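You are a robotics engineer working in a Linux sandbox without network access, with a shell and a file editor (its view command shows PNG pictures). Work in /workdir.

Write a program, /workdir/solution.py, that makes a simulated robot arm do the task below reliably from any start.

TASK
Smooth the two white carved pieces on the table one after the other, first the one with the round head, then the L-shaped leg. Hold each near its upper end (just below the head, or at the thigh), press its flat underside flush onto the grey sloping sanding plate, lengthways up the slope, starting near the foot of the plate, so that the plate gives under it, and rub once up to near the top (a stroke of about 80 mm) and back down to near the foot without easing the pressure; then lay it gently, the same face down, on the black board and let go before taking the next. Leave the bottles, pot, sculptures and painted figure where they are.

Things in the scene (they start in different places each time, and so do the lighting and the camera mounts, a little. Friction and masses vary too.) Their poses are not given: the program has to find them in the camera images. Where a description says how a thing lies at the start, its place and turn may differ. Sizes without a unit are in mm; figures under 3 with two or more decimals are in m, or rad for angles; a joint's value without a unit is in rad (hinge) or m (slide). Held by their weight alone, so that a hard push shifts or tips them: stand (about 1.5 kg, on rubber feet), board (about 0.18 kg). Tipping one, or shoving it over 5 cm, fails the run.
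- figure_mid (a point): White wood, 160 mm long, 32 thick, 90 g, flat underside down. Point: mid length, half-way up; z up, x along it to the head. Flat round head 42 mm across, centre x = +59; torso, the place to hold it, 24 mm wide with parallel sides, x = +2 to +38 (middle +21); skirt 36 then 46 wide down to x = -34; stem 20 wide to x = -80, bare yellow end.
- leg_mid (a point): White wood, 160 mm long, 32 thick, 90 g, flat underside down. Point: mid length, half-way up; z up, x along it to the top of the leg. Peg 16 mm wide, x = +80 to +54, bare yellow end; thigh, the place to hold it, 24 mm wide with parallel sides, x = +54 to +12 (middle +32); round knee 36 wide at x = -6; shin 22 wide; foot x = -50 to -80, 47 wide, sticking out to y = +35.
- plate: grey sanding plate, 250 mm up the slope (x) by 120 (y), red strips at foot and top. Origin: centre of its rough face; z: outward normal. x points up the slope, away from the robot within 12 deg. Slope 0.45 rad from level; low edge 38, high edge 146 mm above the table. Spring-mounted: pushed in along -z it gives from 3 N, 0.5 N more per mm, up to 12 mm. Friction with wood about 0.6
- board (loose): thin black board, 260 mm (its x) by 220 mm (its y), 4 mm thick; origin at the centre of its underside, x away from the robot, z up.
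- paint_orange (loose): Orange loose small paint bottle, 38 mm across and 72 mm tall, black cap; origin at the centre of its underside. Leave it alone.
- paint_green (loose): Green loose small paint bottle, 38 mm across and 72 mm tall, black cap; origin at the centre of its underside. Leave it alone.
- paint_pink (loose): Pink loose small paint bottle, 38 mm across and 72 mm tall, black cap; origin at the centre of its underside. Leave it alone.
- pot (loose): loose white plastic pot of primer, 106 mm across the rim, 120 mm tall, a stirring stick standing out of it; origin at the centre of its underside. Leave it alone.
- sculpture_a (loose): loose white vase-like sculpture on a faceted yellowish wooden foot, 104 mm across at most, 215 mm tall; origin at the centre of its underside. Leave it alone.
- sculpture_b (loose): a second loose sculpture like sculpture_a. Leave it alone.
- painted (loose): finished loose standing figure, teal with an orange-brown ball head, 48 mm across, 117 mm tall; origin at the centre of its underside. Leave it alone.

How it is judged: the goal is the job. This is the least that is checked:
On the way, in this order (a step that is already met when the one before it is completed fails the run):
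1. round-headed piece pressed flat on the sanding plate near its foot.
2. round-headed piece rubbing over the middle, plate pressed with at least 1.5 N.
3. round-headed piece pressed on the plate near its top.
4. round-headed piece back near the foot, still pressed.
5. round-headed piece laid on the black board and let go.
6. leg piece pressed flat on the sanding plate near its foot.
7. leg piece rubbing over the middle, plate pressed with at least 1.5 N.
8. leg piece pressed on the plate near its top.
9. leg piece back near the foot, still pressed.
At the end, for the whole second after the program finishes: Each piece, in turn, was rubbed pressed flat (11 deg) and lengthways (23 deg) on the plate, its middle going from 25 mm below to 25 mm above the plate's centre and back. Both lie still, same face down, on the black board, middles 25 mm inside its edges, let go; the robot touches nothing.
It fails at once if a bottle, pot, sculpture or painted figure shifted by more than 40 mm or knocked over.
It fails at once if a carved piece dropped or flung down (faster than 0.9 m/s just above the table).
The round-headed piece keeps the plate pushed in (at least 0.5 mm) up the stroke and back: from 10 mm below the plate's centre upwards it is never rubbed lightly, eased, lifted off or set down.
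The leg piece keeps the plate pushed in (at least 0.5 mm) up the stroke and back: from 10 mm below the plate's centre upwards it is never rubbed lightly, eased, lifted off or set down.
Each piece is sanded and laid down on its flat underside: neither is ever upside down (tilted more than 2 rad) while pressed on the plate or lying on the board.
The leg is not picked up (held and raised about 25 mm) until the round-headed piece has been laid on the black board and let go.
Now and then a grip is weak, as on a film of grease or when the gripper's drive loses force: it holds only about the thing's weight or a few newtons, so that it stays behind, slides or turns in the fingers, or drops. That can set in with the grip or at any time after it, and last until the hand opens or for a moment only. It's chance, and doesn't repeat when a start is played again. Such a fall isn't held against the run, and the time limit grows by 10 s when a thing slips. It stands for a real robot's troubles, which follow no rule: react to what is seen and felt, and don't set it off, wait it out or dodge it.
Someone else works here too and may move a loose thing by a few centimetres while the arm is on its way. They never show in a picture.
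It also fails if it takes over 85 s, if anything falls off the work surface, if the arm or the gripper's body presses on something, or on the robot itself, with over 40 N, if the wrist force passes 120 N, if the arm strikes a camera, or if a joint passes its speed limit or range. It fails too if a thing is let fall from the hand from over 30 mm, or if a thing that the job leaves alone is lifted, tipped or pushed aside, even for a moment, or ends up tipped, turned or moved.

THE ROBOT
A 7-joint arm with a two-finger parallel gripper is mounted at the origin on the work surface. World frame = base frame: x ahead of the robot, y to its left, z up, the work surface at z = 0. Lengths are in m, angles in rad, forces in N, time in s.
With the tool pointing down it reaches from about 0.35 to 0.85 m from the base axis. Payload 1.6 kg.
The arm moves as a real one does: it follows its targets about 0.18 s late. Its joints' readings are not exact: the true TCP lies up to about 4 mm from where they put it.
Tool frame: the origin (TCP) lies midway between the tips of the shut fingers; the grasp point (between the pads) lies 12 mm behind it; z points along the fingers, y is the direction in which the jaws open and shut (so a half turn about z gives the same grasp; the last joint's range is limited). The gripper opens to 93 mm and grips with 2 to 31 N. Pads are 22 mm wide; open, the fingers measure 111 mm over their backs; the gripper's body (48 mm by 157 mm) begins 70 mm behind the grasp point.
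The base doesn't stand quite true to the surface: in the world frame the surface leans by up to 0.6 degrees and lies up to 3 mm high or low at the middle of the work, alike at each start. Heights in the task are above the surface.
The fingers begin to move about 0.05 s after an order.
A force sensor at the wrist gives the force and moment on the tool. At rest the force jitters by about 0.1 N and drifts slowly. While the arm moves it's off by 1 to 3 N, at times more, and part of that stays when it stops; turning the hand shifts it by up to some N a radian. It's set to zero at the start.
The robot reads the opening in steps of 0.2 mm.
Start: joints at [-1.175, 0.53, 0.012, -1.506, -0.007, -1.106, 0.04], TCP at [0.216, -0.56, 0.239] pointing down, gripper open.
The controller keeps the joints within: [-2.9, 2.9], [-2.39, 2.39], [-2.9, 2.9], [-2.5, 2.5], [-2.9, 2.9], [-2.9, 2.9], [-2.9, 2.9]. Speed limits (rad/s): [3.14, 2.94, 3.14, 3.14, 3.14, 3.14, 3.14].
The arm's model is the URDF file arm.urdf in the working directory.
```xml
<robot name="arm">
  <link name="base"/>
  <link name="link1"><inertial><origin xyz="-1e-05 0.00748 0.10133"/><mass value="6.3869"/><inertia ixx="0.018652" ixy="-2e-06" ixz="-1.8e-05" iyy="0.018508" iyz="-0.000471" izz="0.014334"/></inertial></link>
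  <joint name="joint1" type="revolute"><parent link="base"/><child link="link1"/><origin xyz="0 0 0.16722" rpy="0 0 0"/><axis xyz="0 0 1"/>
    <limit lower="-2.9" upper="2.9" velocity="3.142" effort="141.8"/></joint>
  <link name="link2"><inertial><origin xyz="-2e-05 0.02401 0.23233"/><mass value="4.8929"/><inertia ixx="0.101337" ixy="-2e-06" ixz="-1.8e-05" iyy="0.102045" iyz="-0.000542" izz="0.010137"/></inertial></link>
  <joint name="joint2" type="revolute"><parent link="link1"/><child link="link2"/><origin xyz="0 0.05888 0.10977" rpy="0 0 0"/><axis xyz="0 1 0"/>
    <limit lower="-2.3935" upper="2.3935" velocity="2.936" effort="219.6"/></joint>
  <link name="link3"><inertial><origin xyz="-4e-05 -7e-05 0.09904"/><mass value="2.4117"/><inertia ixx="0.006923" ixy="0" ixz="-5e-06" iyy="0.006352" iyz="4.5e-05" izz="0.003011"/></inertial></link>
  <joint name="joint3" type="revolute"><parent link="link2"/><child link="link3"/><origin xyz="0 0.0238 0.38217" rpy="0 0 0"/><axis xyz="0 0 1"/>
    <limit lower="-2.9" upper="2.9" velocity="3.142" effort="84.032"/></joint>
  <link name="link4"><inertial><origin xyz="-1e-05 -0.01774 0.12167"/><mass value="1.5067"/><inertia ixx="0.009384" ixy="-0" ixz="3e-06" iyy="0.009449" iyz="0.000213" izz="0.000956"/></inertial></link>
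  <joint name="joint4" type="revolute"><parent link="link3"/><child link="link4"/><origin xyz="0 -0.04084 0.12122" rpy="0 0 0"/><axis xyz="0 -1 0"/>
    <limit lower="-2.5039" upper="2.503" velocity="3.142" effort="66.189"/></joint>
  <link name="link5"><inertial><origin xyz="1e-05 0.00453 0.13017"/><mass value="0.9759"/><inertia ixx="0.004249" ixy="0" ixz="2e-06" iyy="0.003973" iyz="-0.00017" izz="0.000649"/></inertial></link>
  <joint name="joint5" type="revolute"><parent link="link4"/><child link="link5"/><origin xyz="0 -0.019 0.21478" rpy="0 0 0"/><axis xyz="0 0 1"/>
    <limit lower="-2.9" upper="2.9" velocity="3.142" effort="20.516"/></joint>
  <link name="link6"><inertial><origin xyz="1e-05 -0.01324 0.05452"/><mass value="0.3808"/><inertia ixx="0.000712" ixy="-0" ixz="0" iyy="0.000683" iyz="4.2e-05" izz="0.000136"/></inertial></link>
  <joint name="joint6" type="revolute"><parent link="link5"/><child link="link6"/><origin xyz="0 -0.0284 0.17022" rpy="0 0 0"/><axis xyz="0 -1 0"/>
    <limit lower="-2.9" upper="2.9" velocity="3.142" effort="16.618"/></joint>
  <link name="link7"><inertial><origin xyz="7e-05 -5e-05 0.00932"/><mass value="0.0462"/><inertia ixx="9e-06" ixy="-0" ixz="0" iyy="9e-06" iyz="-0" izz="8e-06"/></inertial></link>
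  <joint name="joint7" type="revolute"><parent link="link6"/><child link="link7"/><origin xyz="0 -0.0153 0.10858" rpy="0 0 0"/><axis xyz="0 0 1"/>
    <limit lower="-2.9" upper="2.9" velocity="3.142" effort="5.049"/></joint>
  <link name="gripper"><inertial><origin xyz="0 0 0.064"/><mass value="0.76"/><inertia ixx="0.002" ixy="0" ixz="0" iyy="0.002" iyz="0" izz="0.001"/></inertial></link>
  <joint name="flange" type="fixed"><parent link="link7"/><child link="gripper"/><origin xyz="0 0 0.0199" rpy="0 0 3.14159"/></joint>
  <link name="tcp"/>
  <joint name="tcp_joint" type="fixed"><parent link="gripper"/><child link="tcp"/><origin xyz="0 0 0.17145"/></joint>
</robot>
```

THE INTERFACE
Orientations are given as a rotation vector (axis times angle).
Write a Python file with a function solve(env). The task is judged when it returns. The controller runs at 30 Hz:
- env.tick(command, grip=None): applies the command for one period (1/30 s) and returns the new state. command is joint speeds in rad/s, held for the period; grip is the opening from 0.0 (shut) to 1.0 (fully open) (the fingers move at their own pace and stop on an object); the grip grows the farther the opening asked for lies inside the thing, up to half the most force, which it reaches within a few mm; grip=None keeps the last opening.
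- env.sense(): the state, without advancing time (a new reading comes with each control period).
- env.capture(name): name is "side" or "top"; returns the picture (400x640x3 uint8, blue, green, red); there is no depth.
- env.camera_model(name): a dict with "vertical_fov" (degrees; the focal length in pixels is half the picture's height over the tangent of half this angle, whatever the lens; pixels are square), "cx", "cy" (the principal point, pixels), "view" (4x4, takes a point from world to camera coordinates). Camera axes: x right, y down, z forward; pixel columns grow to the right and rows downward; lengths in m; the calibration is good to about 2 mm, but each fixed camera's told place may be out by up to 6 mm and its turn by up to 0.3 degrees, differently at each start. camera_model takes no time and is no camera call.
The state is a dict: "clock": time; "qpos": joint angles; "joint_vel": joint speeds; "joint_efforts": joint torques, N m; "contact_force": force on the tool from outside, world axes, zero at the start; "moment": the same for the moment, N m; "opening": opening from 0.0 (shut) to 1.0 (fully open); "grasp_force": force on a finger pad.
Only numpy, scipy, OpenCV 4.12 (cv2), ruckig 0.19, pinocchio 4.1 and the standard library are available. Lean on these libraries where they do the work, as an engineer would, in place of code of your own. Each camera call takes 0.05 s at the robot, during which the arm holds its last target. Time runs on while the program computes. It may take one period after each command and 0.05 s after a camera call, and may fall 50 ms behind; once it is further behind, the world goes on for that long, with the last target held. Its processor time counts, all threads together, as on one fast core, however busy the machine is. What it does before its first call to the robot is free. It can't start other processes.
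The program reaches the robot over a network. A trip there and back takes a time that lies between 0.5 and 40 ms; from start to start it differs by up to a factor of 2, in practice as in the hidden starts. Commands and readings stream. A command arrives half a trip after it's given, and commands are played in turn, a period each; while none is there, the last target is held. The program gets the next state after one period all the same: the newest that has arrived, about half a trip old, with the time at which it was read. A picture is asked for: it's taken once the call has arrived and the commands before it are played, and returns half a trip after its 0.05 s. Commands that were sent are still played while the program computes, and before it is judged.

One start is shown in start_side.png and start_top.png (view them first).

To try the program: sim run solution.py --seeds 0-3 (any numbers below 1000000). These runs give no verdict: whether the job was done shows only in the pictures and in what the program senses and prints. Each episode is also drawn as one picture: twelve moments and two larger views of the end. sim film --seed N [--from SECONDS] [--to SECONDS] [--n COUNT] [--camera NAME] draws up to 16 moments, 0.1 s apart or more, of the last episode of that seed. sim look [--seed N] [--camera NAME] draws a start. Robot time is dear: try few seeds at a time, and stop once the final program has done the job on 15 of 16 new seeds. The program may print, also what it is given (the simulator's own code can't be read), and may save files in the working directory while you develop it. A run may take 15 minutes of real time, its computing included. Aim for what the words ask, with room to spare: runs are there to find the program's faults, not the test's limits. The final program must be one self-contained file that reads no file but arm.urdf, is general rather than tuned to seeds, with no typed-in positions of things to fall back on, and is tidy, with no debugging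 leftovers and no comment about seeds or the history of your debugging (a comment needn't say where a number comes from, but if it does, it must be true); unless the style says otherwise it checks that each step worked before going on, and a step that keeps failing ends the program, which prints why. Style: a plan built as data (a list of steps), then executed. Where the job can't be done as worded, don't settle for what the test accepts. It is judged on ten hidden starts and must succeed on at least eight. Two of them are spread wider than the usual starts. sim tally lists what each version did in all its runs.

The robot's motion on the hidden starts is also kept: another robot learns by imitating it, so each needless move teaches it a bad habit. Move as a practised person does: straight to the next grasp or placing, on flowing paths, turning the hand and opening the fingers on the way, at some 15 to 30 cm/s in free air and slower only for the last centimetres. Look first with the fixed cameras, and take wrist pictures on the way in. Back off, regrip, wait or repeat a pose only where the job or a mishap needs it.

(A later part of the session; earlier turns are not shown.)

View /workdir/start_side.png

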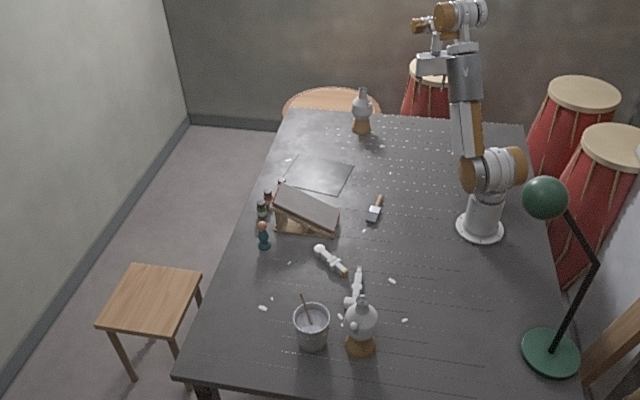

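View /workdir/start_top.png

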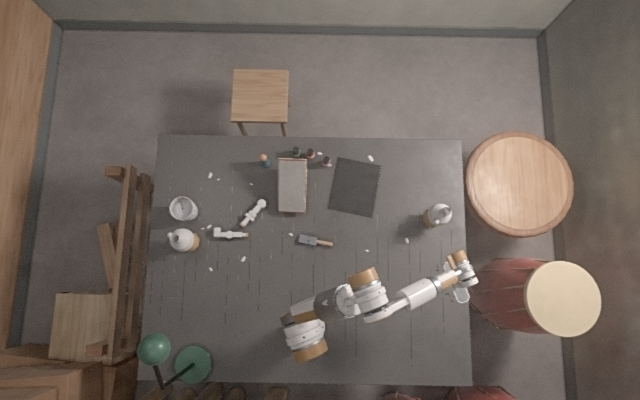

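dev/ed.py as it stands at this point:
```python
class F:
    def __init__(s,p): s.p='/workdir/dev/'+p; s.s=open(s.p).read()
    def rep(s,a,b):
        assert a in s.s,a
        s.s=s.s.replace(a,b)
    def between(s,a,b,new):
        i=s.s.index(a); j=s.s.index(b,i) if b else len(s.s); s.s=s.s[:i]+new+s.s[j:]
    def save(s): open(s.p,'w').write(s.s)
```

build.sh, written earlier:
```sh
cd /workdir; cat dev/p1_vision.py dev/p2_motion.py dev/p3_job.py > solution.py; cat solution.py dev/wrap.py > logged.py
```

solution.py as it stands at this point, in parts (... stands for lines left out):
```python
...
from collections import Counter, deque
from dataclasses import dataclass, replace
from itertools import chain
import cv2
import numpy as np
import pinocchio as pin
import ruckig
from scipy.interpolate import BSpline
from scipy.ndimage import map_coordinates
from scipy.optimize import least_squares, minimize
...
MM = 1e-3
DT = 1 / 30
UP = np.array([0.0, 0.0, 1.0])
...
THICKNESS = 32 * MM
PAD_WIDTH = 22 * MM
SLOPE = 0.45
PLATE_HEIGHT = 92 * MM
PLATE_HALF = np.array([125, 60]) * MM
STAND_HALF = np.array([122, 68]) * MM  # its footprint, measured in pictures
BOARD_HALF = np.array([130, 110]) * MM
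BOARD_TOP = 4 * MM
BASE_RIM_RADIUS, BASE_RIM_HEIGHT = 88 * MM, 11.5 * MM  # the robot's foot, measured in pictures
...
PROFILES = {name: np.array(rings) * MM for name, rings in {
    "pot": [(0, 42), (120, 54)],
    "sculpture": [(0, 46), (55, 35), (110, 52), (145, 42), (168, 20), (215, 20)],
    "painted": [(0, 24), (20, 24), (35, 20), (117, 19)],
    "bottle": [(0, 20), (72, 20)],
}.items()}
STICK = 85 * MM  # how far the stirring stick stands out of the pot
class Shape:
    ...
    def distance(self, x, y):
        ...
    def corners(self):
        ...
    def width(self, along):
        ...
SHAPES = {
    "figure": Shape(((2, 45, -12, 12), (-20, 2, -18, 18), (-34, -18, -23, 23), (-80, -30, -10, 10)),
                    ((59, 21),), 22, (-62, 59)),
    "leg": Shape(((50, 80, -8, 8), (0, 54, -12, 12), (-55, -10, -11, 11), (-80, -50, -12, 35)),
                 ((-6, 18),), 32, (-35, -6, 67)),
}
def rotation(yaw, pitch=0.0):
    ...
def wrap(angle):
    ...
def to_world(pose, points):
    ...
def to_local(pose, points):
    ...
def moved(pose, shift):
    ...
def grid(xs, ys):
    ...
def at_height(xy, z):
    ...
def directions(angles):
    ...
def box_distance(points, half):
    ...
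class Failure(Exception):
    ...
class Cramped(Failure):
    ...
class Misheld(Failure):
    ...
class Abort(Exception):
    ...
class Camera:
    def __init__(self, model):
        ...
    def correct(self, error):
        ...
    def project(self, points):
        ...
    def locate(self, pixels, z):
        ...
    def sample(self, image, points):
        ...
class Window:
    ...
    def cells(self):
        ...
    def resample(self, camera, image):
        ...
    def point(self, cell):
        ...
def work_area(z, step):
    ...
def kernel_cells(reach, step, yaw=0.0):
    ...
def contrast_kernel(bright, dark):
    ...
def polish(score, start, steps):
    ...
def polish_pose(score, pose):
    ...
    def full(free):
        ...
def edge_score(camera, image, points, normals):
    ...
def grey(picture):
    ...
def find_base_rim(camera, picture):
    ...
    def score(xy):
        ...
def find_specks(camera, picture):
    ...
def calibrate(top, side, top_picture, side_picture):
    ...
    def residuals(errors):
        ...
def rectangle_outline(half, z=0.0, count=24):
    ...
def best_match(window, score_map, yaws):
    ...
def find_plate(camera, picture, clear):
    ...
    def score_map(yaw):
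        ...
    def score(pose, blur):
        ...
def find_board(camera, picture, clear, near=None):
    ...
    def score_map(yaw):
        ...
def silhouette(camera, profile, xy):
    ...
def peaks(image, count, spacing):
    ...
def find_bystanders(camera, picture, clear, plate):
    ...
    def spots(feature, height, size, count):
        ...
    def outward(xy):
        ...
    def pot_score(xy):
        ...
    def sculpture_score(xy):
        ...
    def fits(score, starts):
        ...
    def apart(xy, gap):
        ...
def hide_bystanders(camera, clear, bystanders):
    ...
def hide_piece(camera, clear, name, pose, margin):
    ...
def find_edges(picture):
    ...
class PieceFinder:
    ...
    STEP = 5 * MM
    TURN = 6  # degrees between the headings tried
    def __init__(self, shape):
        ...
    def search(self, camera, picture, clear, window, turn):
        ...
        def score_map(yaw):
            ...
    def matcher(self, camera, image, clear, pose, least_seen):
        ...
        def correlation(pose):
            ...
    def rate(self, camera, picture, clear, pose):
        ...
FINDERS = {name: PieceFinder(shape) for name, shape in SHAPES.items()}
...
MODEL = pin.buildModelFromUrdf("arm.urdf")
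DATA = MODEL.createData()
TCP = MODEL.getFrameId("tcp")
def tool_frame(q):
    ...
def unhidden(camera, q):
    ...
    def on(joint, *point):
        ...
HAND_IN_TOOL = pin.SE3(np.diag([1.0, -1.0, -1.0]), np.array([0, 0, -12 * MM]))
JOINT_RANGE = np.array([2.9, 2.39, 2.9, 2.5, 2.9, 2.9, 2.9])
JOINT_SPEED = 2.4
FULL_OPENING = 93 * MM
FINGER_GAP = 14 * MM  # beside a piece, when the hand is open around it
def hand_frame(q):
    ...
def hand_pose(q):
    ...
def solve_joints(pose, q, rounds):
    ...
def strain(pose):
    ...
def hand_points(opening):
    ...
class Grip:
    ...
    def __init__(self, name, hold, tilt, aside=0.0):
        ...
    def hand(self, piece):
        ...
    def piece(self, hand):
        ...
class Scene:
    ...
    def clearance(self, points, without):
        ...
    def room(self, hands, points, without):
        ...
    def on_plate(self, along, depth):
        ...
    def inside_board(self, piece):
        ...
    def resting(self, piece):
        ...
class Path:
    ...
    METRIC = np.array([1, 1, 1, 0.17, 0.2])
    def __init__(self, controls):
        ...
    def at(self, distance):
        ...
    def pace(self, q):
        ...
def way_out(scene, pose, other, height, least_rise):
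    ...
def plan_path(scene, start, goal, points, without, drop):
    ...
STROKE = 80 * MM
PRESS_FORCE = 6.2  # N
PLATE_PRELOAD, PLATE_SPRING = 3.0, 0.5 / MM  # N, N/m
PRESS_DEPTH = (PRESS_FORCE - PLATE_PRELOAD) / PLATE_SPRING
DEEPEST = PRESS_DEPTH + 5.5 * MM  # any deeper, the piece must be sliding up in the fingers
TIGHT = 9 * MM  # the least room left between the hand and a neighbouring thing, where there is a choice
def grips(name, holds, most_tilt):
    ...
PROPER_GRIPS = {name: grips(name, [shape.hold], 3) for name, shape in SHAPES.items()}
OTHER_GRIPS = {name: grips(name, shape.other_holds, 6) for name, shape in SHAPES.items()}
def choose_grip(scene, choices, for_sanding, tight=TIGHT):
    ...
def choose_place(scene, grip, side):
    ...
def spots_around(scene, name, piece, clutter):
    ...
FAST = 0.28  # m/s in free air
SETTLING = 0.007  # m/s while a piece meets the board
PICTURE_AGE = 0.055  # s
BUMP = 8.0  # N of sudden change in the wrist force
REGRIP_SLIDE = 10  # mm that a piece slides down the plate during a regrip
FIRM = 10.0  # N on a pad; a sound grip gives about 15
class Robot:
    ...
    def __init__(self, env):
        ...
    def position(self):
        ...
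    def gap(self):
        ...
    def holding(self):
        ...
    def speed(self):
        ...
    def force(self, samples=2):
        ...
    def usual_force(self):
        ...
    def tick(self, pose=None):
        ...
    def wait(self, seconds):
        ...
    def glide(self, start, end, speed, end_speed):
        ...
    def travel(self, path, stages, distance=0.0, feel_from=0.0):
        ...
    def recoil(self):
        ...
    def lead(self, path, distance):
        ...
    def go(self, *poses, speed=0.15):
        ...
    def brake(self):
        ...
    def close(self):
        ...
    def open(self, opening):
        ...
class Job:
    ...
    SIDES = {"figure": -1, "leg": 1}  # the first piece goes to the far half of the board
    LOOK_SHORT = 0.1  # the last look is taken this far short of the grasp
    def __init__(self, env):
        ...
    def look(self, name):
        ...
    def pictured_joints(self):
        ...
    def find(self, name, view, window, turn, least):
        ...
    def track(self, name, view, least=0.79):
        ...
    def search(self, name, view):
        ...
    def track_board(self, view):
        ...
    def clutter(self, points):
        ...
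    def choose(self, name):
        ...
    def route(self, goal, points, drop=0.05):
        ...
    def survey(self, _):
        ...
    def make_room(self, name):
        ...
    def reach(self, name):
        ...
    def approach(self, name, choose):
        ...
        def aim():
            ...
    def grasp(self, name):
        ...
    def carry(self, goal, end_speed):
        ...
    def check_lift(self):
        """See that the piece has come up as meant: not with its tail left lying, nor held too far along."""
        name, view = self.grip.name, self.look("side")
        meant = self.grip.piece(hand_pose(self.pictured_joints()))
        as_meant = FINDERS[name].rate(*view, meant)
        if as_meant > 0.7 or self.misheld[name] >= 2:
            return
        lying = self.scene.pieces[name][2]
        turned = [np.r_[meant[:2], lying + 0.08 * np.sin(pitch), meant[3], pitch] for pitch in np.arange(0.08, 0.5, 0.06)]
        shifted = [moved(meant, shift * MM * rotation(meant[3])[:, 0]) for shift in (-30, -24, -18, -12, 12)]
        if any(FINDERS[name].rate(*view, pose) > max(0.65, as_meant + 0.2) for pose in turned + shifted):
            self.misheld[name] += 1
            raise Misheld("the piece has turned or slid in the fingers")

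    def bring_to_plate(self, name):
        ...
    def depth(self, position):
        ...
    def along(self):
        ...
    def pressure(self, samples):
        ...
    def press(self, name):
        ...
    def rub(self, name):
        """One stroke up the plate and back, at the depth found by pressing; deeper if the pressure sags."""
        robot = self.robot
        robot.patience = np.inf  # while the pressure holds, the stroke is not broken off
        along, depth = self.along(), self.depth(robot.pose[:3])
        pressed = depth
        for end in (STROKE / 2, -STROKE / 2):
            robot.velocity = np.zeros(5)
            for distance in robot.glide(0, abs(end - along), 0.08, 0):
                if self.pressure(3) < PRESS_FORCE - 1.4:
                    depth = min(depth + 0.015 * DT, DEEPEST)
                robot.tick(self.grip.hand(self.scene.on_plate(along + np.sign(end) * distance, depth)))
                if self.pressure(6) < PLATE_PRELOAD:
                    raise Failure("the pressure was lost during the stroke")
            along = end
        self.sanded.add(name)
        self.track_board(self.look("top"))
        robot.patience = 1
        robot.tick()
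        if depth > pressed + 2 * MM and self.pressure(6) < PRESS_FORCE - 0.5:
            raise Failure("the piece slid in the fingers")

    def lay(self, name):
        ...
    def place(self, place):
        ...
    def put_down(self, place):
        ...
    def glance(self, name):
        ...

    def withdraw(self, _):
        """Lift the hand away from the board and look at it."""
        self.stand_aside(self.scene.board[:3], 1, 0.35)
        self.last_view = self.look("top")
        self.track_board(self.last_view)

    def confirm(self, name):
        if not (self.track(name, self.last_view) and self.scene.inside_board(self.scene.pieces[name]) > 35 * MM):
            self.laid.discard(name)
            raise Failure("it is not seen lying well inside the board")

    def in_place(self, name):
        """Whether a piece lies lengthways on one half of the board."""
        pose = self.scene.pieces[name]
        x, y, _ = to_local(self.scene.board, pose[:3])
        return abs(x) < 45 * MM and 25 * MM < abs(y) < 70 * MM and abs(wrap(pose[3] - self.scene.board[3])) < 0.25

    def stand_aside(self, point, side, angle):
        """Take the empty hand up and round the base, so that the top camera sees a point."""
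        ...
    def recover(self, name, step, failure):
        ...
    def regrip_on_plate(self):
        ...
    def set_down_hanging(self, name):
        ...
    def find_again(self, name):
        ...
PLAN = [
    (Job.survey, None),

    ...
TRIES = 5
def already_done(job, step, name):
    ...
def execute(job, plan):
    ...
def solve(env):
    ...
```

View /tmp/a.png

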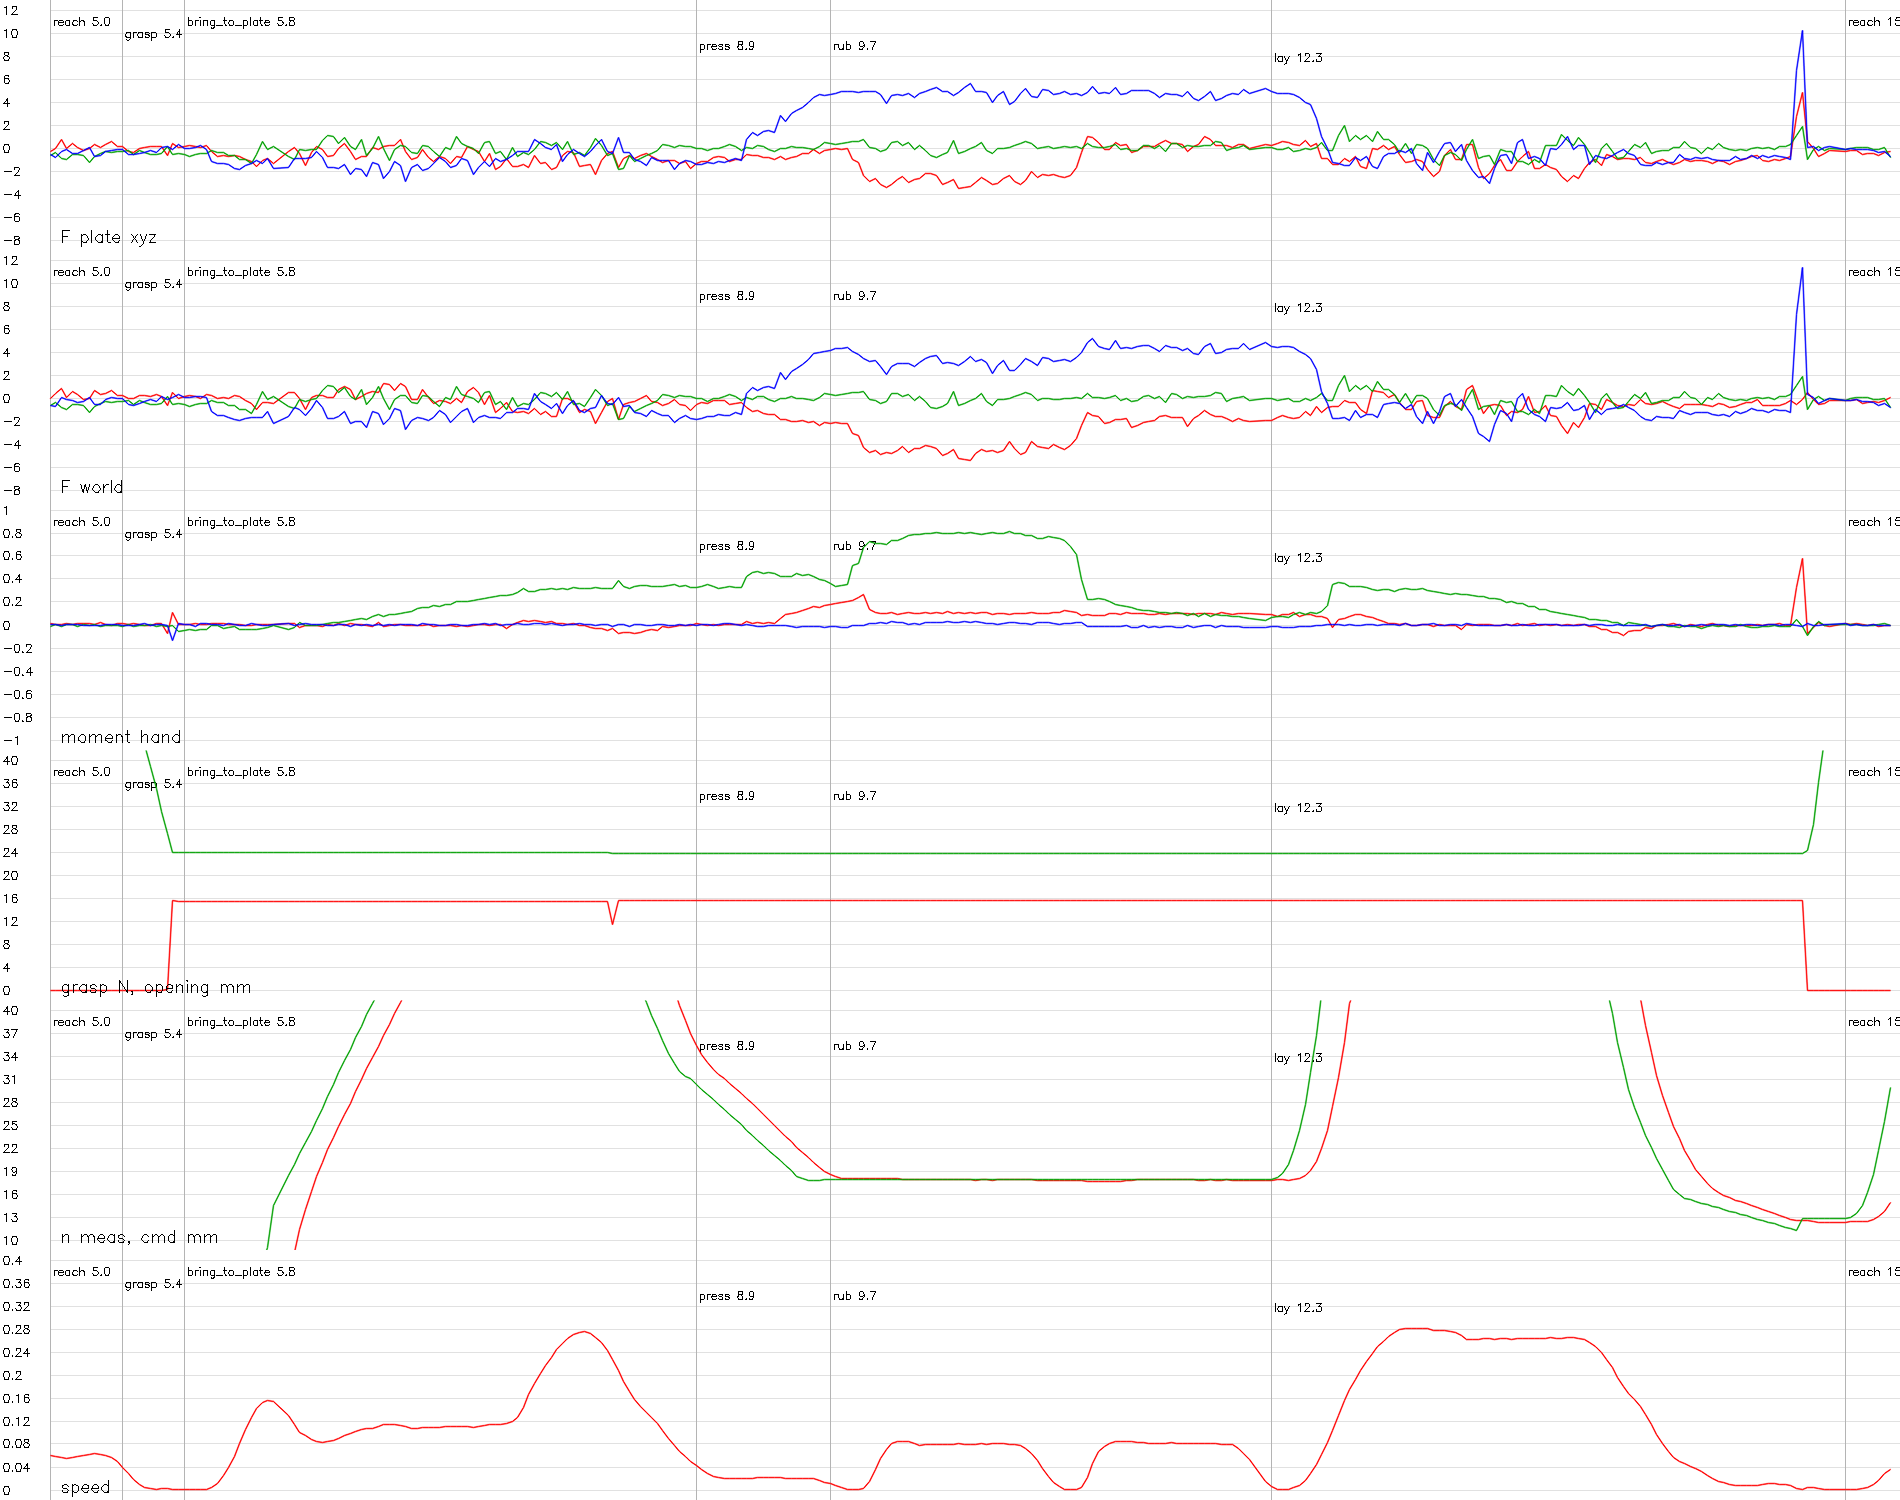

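```bash
cd /workdir && python3 - <<'E'
import sys; sys.path.insert(0,'dev')
from ed import F
f=F('p3_job.py')
f.rep('''        pressed = depth
''','''        pressed, pressures = depth, []
''')
f.rep('''                if self.pressure(6) < PLATE_PRELOAD:
''','''                pressures.append(self.pressure(6))
                if pressures[-1] < PLATE_PRELOAD:
''')
f.rep('''        self.sanded.add(name)
''','''        self.sanded.add(name)
        print(f"the {name} was rubbed with {min(pressures):.1f} to {max(pressures):.1f} N")
''')
f.between('    def confirm(self, name):','    def in_place','''    def confirm(self, name):
        inside = self.scene.inside_board(self.scene.pieces[name]) if self.track(name, self.last_view) else 0.0
        if inside < 35 * MM:
            self.laid.discard(name)
            raise Failure("it is not seen lying well inside the board")
        print(f"the {name} lies {inside / MM:.0f} mm inside the board's edges")

''')
f.rep('''        turned = [np.r_[meant[:2], lying + 0.08 * np.sin(pitch), meant[3], pitch] for pitch in np.arange(0.08, 0.5, 0.06)]''',
'''        turned = [np.r_[meant[:2], lying + 0.08 * np.sin(pitch), meant[3], pitch]
                  for pitch in np.arange(0.08, 0.5, 0.06)]''')
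f.save()
E
sh dev/build.sh; awk 'length>120{print FILENAME": "FNR": "length}' solution.py; python3 -m pyflakes solution.py 2>&1 | head; 
python3 - <<'E'
import ast,re
s=open('/workdir/solution.py').read(); t=ast.parse(s)
names=set()
for n in ast.walk(t):
    if isinstance(n,(ast.FunctionDef,ast.ClassDef)): names.add(n.name)
    if isinstance(n,ast.Name) and isinstance(n.ctx,ast.Store): names.add(n.id)
    if isinstance(n,ast.Attribute) and isinstance(n.ctx,ast.Store): names.add(n.attr)
    if isinstance(n,ast.alias): names.add(n.asname or n.name)
print([n for n in names if len(re.findall(r'\b'+n+r'\b',s))<2])
E
grep -n -i "seed\|debug\|todo" solution.py; cat dev/mock.py | head -90
```

```bash
cd /workdir && export OMP_NUM_THREADS=1; (timeout 1500 python3 dev/mock.py real | tail -25) ; (timeout 1500 python3 dev/mock.py wide 0 150 | tail -40)
```

```text
['min_acceleration', 'max_velocity', 'max_acceleration', 'target_velocity', 'current_velocity', 'current_position', 'target_position', 'max_jerk']
import sys,time,pickle,io,contextlib
sys.path.insert(0,'/workdir')
import solution as S
from solution import *
np.set_printoptions(precision=2,suppress=True,linewidth=220)
Q0=np.array([-1.175, 0.53, 0.012, -1.506, -0.007, -1.106, 0.04])
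class Mock:
    def __init__(s,m): s.q=Q0.copy(); s.hist=[Q0]*6; s.g=1.; s.t=0; s.m=m; s.log=[]; s.job=None; s.v=np.zeros(7); s.F=np.zeros(3); s.gf=0; s.cpu=time.process_time(); s.worst=0
    def camera_model(s,n): return s.m
    def sense(s): return dict(clock=s.t,qpos=np.mean(s.hist[-6:-2],0),joint_vel=s.v,contact_force=s.F,opening=s.g,grasp_force=s.gf)
    def tick(s,c,g):
        s.worst=max(s.worst,time.process_time()-s.cpu)
        s.q=s.q+c*DT; s.hist.append(s.q); s.t+=DT; j=s.job; w=j.grip.width/.093; s.g=max(g,w); s.gf=15.5*(g<w); q=np.mean(s.hist[-6:-2],0); h=hand_pose(q); s.F=np.zeros(3)
        if s.gf:
            p=j.grip.piece(h); l=to_local(j.scene.plate,p[:3]); d=.016-l[2]
            if box_distance(l[:2],PLATE_HALF)<0 and 0<d<.02: s.F=rotation(*j.scene.plate[3:])[:,2]*(3+500*d)
            d=j.scene.resting(p)[2]-.0005-p[2]
            if d>0: s.F=UP*d*7000
        room=j.scene.room([h],j.grip.loaded if s.gf else j.grip.empty,j.grip.name)[0]
        if box_distance(to_local(j.scene.plate,h[:3])[:2],PLATE_HALF-.04)<0 and to_local(j.scene.plate,h[:3])[2]<.045: room=1
        err=np.linalg.norm(hand_pose(s.q)[:3]-j.robot.pose[:3])
        s.log.append((room,np.abs(q-s.last).max()*30 if hasattr(s,'last') else 0,(JOINT_RANGE-np.abs(q)).min(),err,h[2] if s.gf else 0,np.abs(c).max())); s.last=q; s.cpu=time.process_time(); return s.sense()
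class J(Job):
    def look(s,n): return None
    def track(s,n,v,least=0): return True
    def track_board(s,v): pass
    def check_lift(s): pass
    def clutter(s,p): return Job.clutter(s,p) if s.edges is not None else False
def run(sc,m,edges=None,mat=None):
    e=Mock(m); j=J(e); e.job=j; j.scene=sc; j.edges=edges; info=[]
    if mat is not None: j.cameras['top'].matrix=mat
    ap=j.approach
    def approach(n,c): ap(n,c); info.append(f'{n[0]}{j.grip.hold}/{j.grip.tilt:.2f}/{j.grip.aside*1e3:.0f}')
    j.approach=approach; out=io.StringIO()
    with contextlib.redirect_stdout(out):
        try: execute(j,PLAN[1:])
        except Abort as a: print('ABORT',a)
    L=np.array(e.log or [[1,0,1,0,0,0]]); return dict(t=e.t,room=L[:,0].min()*1e3,v=L[:,1].max(),lim=L[:,2].min(),err=L[:,3].max()*1e3,z=L[:,4].max(),cpu=e.worst*1e3),info,out.getvalue().strip().split('\n')[-1]
def report(i,r,info,msg,always=False):
    if always or msg or r['room']<7 or r['v']>2.45 or r['lim']<.06 or r['err']>4 or r['z']>.29 or len(info)>2: print(i,{k:round(float(v),2) for k,v in r.items()},info,msg)
def wide(rng,m):
    def ok(sc,pts,wo,g): return sc.clearance(pts,wo).min()>g
    while True:
        u=rng.uniform; plate=np.array([u(.40,.73),u(-.19,.15),.092,u(-.21,.21),.45]); board=np.array([u(.36,.70),u(-.47,-.16),.004,u(-.35,.35),0])
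        by=[('sculpture',np.array([u(.33,.45),u(.48,.62)])),('pot',np.array([u(.5,.61),u(.52,.65)])),('sculpture',np.array([u(.43,.57),u(-.66,-.53)])),('painted',np.array([u(.68,.79),u(.15,.28)]))]
        sc=Scene(plate,board,by,{})
        if not ok(sc,to_world(board,rectangle_outline(BOARD_HALF)[0]),None,.012): continue
        for n in SHAPES:
            p=np.array([u(.33,.72),u(.06,.55),.016,u(-3.14,3.14),0]); pts=at_height(grid(np.linspace(-.08,.08,17),[-.02,0,.025]).reshape(-1,2),0)
            if not ok(sc,to_world(p,pts),None,.015) or np.hypot(*p[:2])>.8: break
            sc.pieces[n]=p
        else: return sc
if __name__=='__main__':
    R=[]
    for s in range(84):
        pl,bd,by,pc,edges,m,mat=pickle.load(open(f'/workdir/data/scene{s}.pkl','rb'))
        if sys.argv[1]!='real': break
        r,info,msg=run(Scene(pl,bd,by,pc),m,edges,mat); report(s,r,info,msg); R.append([*r.values(),len(info)>2,bool(msg)])
    if sys.argv[1]=='wide':
        for s in range(int(sys.argv[2]),int(sys.argv[3])):
            sc=wide(np.random.default_rng(s),m); d=(sc.plate[:2].round(2),sc.board[:2].round(2)); r,info,msg=run(sc,m); report((s,*d),r,info,msg); R.append([*r.values(),len(info)>2,bool(msg)])
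    print('mean',np.mean(R,0),'max',np.max(R,0))
```

```text
60 {'t': 28.87, 'room': 16.93, 'v': 1.91, 'lim': 0.31, 'err': 0.01, 'z': 0.17, 'cpu': 10.34} ['f22/0.00/0', 'l32/0.00/0'] the leg lies 68 mm inside the board's edges
61 {'t': 35.57, 'room': 15.49, 'v': 1.67, 'lim': 0.48, 'err': 0.01, 'z': 0.17, 'cpu': 14.47} ['f22/0.00/0', 'l-35/0.00/0', 'l32/0.00/0'] the leg lies 68 mm inside the board's edges
62 {'t': 30.3, 'room': 11.44, 'v': 1.87, 'lim': 0.25, 'err': 0.05, 'z': 0.17, 'cpu': 31.82} ['f22/0.00/0', 'l32/0.36/0'] the leg lies 68 mm inside the board's edges
63 {'t': 30.6, 'room': 16.16, 'v': 1.53, 'lim': 0.29, 'err': 0.02, 'z': 0.17, 'cpu': 6.8} ['f22/0.00/0', 'l32/0.00/0'] the leg lies 68 mm inside the board's edges
64 {'t': 30.67, 'room': 16.84, 'v': 1.9, 'lim': 0.19, 'err': 0.01, 'z': 0.17, 'cpu': 9.11} ['f22/0.00/0', 'l32/0.00/0'] the leg lies 68 mm inside the board's edges
65 {'t': 29.33, 'room': 16.99, 'v': 1.4, 'lim': 0.24, 'err': 0.01, 'z': 0.17, 'cpu': 24.72} ['f22/0.00/0', 'l32/0.00/24'] the leg lies 68 mm inside the board's edges
66 {'t': 29.47, 'room': 16.62, 'v': 1.74, 'lim': 0.4, 'err': 0.0, 'z': 0.17, 'cpu': 7.39} ['f22/0.00/0', 'l32/0.00/0'] the leg lies 68 mm inside the board's edges
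67 {'t': 29.8, 'room': 15.79, 'v': 1.73, 'lim': 0.25, 'err': 0.01, 'z': 0.17, 'cpu': 6.12} ['f22/0.00/0', 'l32/0.00/0'] the leg lies 68 mm inside the board's edges
68 {'t': 30.1, 'room': 16.88, 'v': 1.89, 'lim': 0.15, 'err': 0.03, 'z': 0.17, 'cpu': 7.74} ['f22/0.00/0', 'l32/0.00/0'] the leg lies 68 mm inside the board's edges
69 {'t': 30.4, 'room': 14.18, 'v': 1.56, 'lim': 0.14, 'err': 0.02, 'z': 0.17, 'cpu': 16.97} ['f22/0.00/0', 'l32/0.00/0'] the leg lies 68 mm inside the board's edges
70 {'t': 35.23, 'room': 15.04, 'v': 1.79, 'lim': 0.12, 'err': 0.01, 'z': 0.22, 'cpu': 34.56} ['f22/-0.12/0', 'l-6/0.12/-12', 'l32/-0.12/0'] the leg lies 68 mm inside the board's edges
71 {'t': 28.2, 'room': 16.7, 'v': 1.06, 'lim': 0.46, 'err': 0.0, 'z': 0.17, 'cpu': 9.78} ['f22/0.00/0', 'l32/0.00/12'] the leg lies 68 mm inside the board's edges
72 {'t': 30.63, 'room': 11.59, 'v': 1.48, 'lim': 0.28, 'err': 0.01, 'z': 0.17, 'cpu': 33.32} ['f22/0.24/0', 'l32/0.00/0'] the leg lies 68 mm inside the board's edges
73 {'t': 31.17, 'room': 16.96, 'v': 1.83, 'lim': 0.17, 'err': 0.0, 'z': 0.19, 'cpu': 16.26} ['f22/-0.24/0', 'l32/-0.24/0'] the leg lies 68 mm inside the board's edges
74 {'t': 35.83, 'room': 15.78, 'v': 1.57, 'lim': 0.13, 'err': 0.02, 'z': 0.19, 'cpu': 19.17} ['f22/-0.12/12', 'l-35/0.00/0', 'l32/0.00/0'] the leg lies 68 mm inside the board's edges
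75 {'t': 29.9, 'room': 16.99, 'v': 1.98, 'lim': 0.13, 'err': 0.02, 'z': 0.25, 'cpu': 17.13} ['f22/-0.24/0', 'l32/-0.12/0'] the leg lies 68 mm inside the board's edges
76 {'t': 31.33, 'room': 15.75, 'v': 1.89, 'lim': 0.22, 'err': 0.02, 'z': 0.17, 'cpu': 6.83} ['f22/0.00/0', 'l32/0.00/0'] the leg lies 68 mm inside the board's edges
77 {'t': 30.73, 'room': 16.47, 'v': 1.76, 'lim': 0.41, 'err': 0.01, 'z': 0.17, 'cpu': 8.46} ['f22/0.00/0', 'l32/0.00/0'] the leg lies 68 mm inside the board's edges
78 {'t': 30.77, 'room': 16.09, 'v': 1.88, 'lim': 0.4, 'err': 0.0, 'z': 0.17, 'cpu': 6.88} ['f22/0.00/0', 'l32/0.00/0'] the leg lies 68 mm inside the board's edges
79 {'t': 29.9, 'room': 16.65, 'v': 1.7, 'lim': 0.38, 'err': 0.0, 'z': 0.17, 'cpu': 7.44} ['f22/0.00/0', 'l32/0.00/0'] the leg lies 68 mm inside the board's edges
80 {'t': 29.73, 'room': 16.55, 'v': 1.88, 'lim': 0.35, 'err': 0.01, 'z': 0.17, 'cpu': 7.79} ['f22/0.00/0', 'l32/0.00/0'] the leg lies 68 mm inside the board's edges
81 {'t': 38.6, 'room': 15.9, 'v': 1.88, 'lim': 0.17, 'err': 0.01, 'z': 0.17, 'cpu': 36.79} ['f22/0.00/0', 'l-35/-0.12/24', 'l32/0.00/0'] the leg lies 68 mm inside the board's edges
82 {'t': 31.83, 'room': 16.93, 'v': 1.9, 'lim': 0.14, 'err': 0.03, 'z': 0.17, 'cpu': 9.87} ['f22/0.00/0', 'l32/0.00/0'] the leg lies 68 mm inside the board's edges
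83 {'t': 30.5, 'room': 16.6, 'v': 1.85, 'lim': 0.36, 'err': 0.01, 'z': 0.17, 'cpu': 7.38} ['f22/0.00/0', 'l32/0.00/0'] the leg lies 68 mm inside the board's edges
mean [30.83 15.87  1.68  0.26  0.01  0.18 13.77  0.07  1.  ] max [39.33 16.99  1.98  0.53  0.06  0.28 63.28  1.    1.  ]
(111, array([ 0.62, -0.07]), array([ 0.56, -0.44])) {'t': 30.5, 'room': 15.84, 'v': 1.9, 'lim': 0.12, 'err': 0.04, 'z': 0.17, 'cpu': 6.31} ['f22/0.00/0', 'l32/0.00/0'] the leg lies 68 mm inside the board's edges
(112, array([0.65, 0.06]), array([ 0.43, -0.44])) {'t': 37.8, 'room': 16.8, 'v': 1.25, 'lim': 0.34, 'err': 0.0, 'z': 0.17, 'cpu': 11.01} ['f-62/0.00/0', 'f22/0.00/0', 'l32/0.00/0'] the leg lies 68 mm inside the board's edges
(113, array([ 0.49, -0.03]), array([ 0.5 , -0.44])) {'t': 31.37, 'room': 16.87, 'v': 1.65, 'lim': 0.14, 'err': 0.02, 'z': 0.17, 'cpu': 9.86} ['f22/-0.12/0', 'l32/0.00/0'] the leg lies 68 mm inside the board's edges
(114, array([0.67, 0.15]), array([ 0.53, -0.21])) {'t': 29.47, 'room': 13.71, 'v': 1.91, 'lim': 0.33, 'err': 0.0, 'z': 0.31, 'cpu': 23.76} ['f22/0.00/24', 'l32/0.00/0'] the leg lies 68 mm inside the board's edges
(115, array([0.67, 0.07]), array([ 0.65, -0.2 ])) {'t': 26.8, 'room': 16.01, 'v': 1.8, 'lim': 0.41, 'err': 0.0, 'z': 0.17, 'cpu': 5.34} ['f22/0.00/0', 'l32/0.00/0'] the leg lies 68 mm inside the board's edges
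(116, array([ 0.55, -0.1 ]), array([ 0.58, -0.31])) {'t': 29.83, 'room': 16.63, 'v': 1.87, 'lim': 0.2, 'err': 0.02, 'z': 0.17, 'cpu': 22.5} ['f22/0.12/-24', 'l32/0.00/0'] the leg lies 68 mm inside the board's edges
(117, array([ 0.63, -0.11]), array([ 0.64, -0.42])) {'t': 30.8, 'room': 16.55, 'v': 1.73, 'lim': 0.23, 'err': 0.01, 'z': 0.17, 'cpu': 19.69} ['f22/0.00/-24', 'l32/0.00/0'] the leg lies 68 mm inside the board's edges
(118, array([0.71, 0.13]), array([ 0.43, -0.31])) {'t': 34.93, 'room': 16.49, 'v': 0.88, 'lim': 0.39, 'err': 0.0, 'z': 0.17, 'cpu': 12.29} ['f-62/0.00/0', 'f22/0.00/0', 'l32/0.00/0'] the leg lies 68 mm inside the board's edges
(119, array([0.72, 0.06]), array([ 0.41, -0.24])) {'t': 30.83, 'room': 16.29, 'v': 1.89, 'lim': 0.28, 'err': 0.01, 'z': 0.17, 'cpu': 6.0} ['f22/0.00/0', 'l32/0.00/0'] the leg lies 68 mm inside the board's edges
(120, array([0.69, 0.07]), array([ 0.62, -0.43])) {'t': 29.53, 'room': 15.87, 'v': 1.75, 'lim': 0.14, 'err': 0.04, 'z': 0.17, 'cpu': 5.84} ['f22/0.00/0', 'l32/0.00/0'] the leg lies 68 mm inside the board's edges
(121, array([ 0.66, -0.12]), array([ 0.47, -0.39])) {'t': 30.53, 'room': 16.61, 'v': 1.66, 'lim': 0.49, 'err': 0.01, 'z': 0.17, 'cpu': 7.11} ['f22/0.00/0', 'l32/0.00/0'] the leg lies 68 mm inside the board's edges
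(122, array([0.45, 0.09]), array([ 0.64, -0.38])) {'t': 31.6, 'room': 16.58, 'v': 1.86, 'lim': 0.09, 'err': 0.02, 'z': 0.17, 'cpu': 8.19} ['f22/0.00/0', 'l32/0.00/0'] the leg lies 68 mm inside the board's edges
(123, array([ 0.64, -0.1 ]), array([ 0.65, -0.38])) {'t': 28.67, 'room': 16.12, 'v': 1.9, 'lim': 0.29, 'err': 0.02, 'z': 0.17, 'cpu': 5.56} ['f22/0.00/0', 'l32/0.00/0'] the leg lies 68 mm inside the board's edges
(124, array([0.72, 0.07]), array([ 0.63, -0.27])) {'t': 27.53, 'room': 15.91, 'v': 1.11, 'lim': 0.4, 'err': 0.0, 'z': 0.17, 'cpu': 5.36} ['f22/0.00/0', 'l32/0.00/0'] the leg lies 68 mm inside the board's edges
(125, array([0.68, 0.01]), array([ 0.63, -0.25])) {'t': 30.97, 'room': 16.6, 'v': 1.61, 'lim': 0.4, 'err': 0.01, 'z': 0.17, 'cpu': 7.48} ['f22/0.00/0', 'l32/0.00/0'] the leg lies 68 mm inside the board's edges
(126, array([0.7 , 0.14]), array([ 0.6 , -0.27])) {'t': 33.6, 'room': 10.29, 'v': 1.87, 'lim': 0.33, 'err': 0.02, 'z': 0.17, 'cpu': 12.16} ['f22/0.00/0', 'l32/0.00/0'] the leg lies 68 mm inside the board's edges
(127, array([0.7, 0.1]), array([ 0.39, -0.27])) {'t': 31.7, 'room': 15.83, 'v': 1.89, 'lim': 0.44, 'err': 0.0, 'z': 0.22, 'cpu': 8.74} ['f22/0.00/0', 'l32/0.00/0'] the leg lies 68 mm inside the board's edges
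(128, array([ 0.49, -0.04]), array([ 0.37, -0.36])) {'t': 30.13, 'room': 16.72, 'v': 1.88, 'lim': 0.13, 'err': 0.02, 'z': 0.17, 'cpu': 9.47} ['f22/0.00/0', 'l32/0.00/0'] the leg lies 68 mm inside the board's edges
(129, array([ 0.64, -0.14]), array([ 0.48, -0.36])) {'t': 31.07, 'room': 16.15, 'v': 1.69, 'lim': 0.24, 'err': 0.01, 'z': 0.17, 'cpu': 5.92} ['f22/0.00/0', 'l32/0.00/0'] the leg lies 68 mm inside the board's edges
(130, array([ 0.46, -0.05]), array([ 0.63, -0.41])) {'t': 34.77, 'room': 16.92, 'v': 1.89, 'lim': 0.15, 'err': 0.05, 'z': 0.17, 'cpu': 12.81} ['f22/-0.12/0', 'l32/-0.12/0'] the leg lies 68 mm inside the board's edges
(131, array([0.66, 0.08]), array([ 0.57, -0.27])) {'t': 27.73, 'room': 16.14, 'v': 1.38, 'lim': 0.44, 'err': 0.0, 'z': 0.17, 'cpu': 5.44} ['f22/0.00/0', 'l32/0.00/0'] the leg lies 68 mm inside the board's edges
(132, array([ 0.54, -0.09]), array([ 0.54, -0.35])) {'t': 30.27, 'room': 16.81, 'v': 1.38, 'lim': 0.26, 'err': 0.01, 'z': 0.17, 'cpu': 8.29} ['f22/0.00/0', 'l32/0.00/0'] the leg lies 68 mm inside the board's edges
(133, array([ 0.72, -0.02]), array([ 0.56, -0.28])) {'t': 29.3, 'room': 16.2, 'v': 1.1, 'lim': 0.39, 'err': 0.0, 'z': 0.17, 'cpu': 5.54} ['f22/0.00/0', 'l32/0.00/0'] the leg lies 68 mm inside the board's edges
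(134, array([ 0.44, -0.16]), array([ 0.63, -0.41])) {'t': 30.67, 'room': 16.93, 'v': 1.82, 'lim': 0.13, 'err': 0.02, 'z': 0.17, 'cpu': 10.5} ['f22/-0.12/0', 'l32/-0.12/0'] the leg lies 68 mm inside the board's edges
(135, array([ 0.58, -0.09]), array([ 0.7, -0.4])) {'t': 31.53, 'room': 16.84, 'v': 1.67, 'lim': 0.3, 'err': 0.01, 'z': 0.17, 'cpu': 7.87} ['f22/0.00/0', 'l32/0.00/0'] the leg lies 68 mm inside the board's edges
(136, array([ 0.51, -0.14]), array([ 0.62, -0.37])) {'t': 30.8, 'room': 16.91, 'v': 1.94, 'lim': 0.14, 'err': 0.04, 'z': 0.17, 'cpu': 9.45} ['f22/0.00/0', 'l32/0.00/0'] the leg lies 68 mm inside the board's edges
(137, array([0.48, 0.11]), array([ 0.42, -0.29])) {'t': 32.17, 'room': 16.67, 'v': 1.88, 'lim': 0.15, 'err': 0.01, 'z': 0.17, 'cpu': 17.64} ['f22/0.00/0', 'l32/0.00/0'] the leg lies 68 mm inside the board's edges
(138, array([0.67, 0.07]), array([ 0.5 , -0.17])) {'t': 28.53, 'room': 13.83, 'v': 1.44, 'lim': 0.38, 'err': 0.0, 'z': 0.17, 'cpu': 5.76} ['f22/0.00/0', 'l32/0.00/0'] the leg lies 68 mm inside the board's edges
(139, array([0.54, 0.01]), array([ 0.39, -0.18])) {'t': 27.93, 'room': 16.95, 'v': 1.48, 'lim': 0.25, 'err': 0.01, 'z': 0.22, 'cpu': 7.95} ['f22/0.00/0', 'l32/0.00/0'] the leg lies 68 mm inside the board's edges
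(140, array([ 0.41, -0.15]), array([ 0.68, -0.38])) {'t': 31.4, 'room': 16.98, 'v': 1.78, 'lim': 0.17, 'err': 0.0, 'z': 0.22, 'cpu': 14.62} ['f22/-0.24/0', 'l32/-0.24/0'] the leg lies 68 mm inside the board's edges
(141, array([ 0.61, -0.05]), array([ 0.58, -0.3 ])) {'t': 30.93, 'room': 15.99, 'v': 1.55, 'lim': 0.38, 'err': 0.01, 'z': 0.17, 'cpu': 6.54} ['f22/0.00/0', 'l32/0.00/0'] the leg lies 68 mm inside the board's edges
(142, array([ 0.64, -0.1 ]), array([ 0.38, -0.41])) {'t': 32.07, 'room': 12.68, 'v': 1.38, 'lim': 0.29, 'err': 0.03, 'z': 0.17, 'cpu': 31.14} ['f22/0.00/0', 'l32/0.24/-12'] the leg lies 68 mm inside the board's edges
(143, array([ 0.4 , -0.08]), array([ 0.52, -0.38])) {'t': 31.1, 'room': 16.95, 'v': 1.44, 'lim': 0.12, 'err': 0.01, 'z': 0.17, 'cpu': 20.78} ['f22/-0.36/0', 'l32/-0.24/0'] the leg lies 68 mm inside the board's edges
(144, array([0.57, 0.  ]), array([ 0.38, -0.27])) {'t': 28.47, 'room': 15.83, 'v': 1.89, 'lim': 0.32, 'err': 0.01, 'z': 0.17, 'cpu': 6.1} ['f22/0.00/0', 'l32/0.00/0'] the leg lies 68 mm inside the board's edges
(145, array([ 0.58, -0.19]), array([ 0.62, -0.45])) {'t': 28.53, 'room': 16.69, 'v': 1.39, 'lim': 0.25, 'err': 0.01, 'z': 0.17, 'cpu': 6.59} ['f22/0.00/0', 'l32/0.00/0'] the leg lies 68 mm inside the board's edges
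(146, array([ 0.71, -0.05]), array([ 0.45, -0.25])) {'t': 31.87, 'room': 16.44, 'v': 1.86, 'lim': 0.12, 'err': 0.02, 'z': 0.19, 'cpu': 8.27} ['f22/0.00/0', 'l32/0.12/0'] the leg lies 68 mm inside the board's edges
(147, array([ 0.45, -0.1 ]), array([ 0.65, -0.39])) {'t': 30.37, 'room': 16.94, 'v': 1.57, 'lim': 0.15, 'err': 0.01, 'z': 0.17, 'cpu': 9.88} ['f22/-0.12/0', 'l32/-0.12/0'] the leg lies 68 mm inside the board's edges
(148, array([ 0.7 , -0.06]), array([ 0.53, -0.36])) {'t': 30.6, 'room': 15.94, 'v': 1.76, 'lim': 0.28, 'err': 0.03, 'z': 0.17, 'cpu': 6.21} ['f22/0.00/0', 'l32/0.00/0'] the leg lies 68 mm inside the board's edges
(149, array([ 0.43, -0.1 ]), array([ 0.61, -0.33])) {'t': 32.43, 'room': 16.78, 'v': 1.49, 'lim': 0.16, 'err': 0.01, 'z': 0.19, 'cpu': 13.2} ['f22/-0.24/0', 'l32/-0.24/0'] the leg lies 68 mm inside the board's edges
mean [31.16 16.04  1.64  0.26  0.07  0.18 11.36  0.08  1.  ] max [38.7  16.98  2.07  0.59  4.59  0.31 37.65  1.    1.  ]
```

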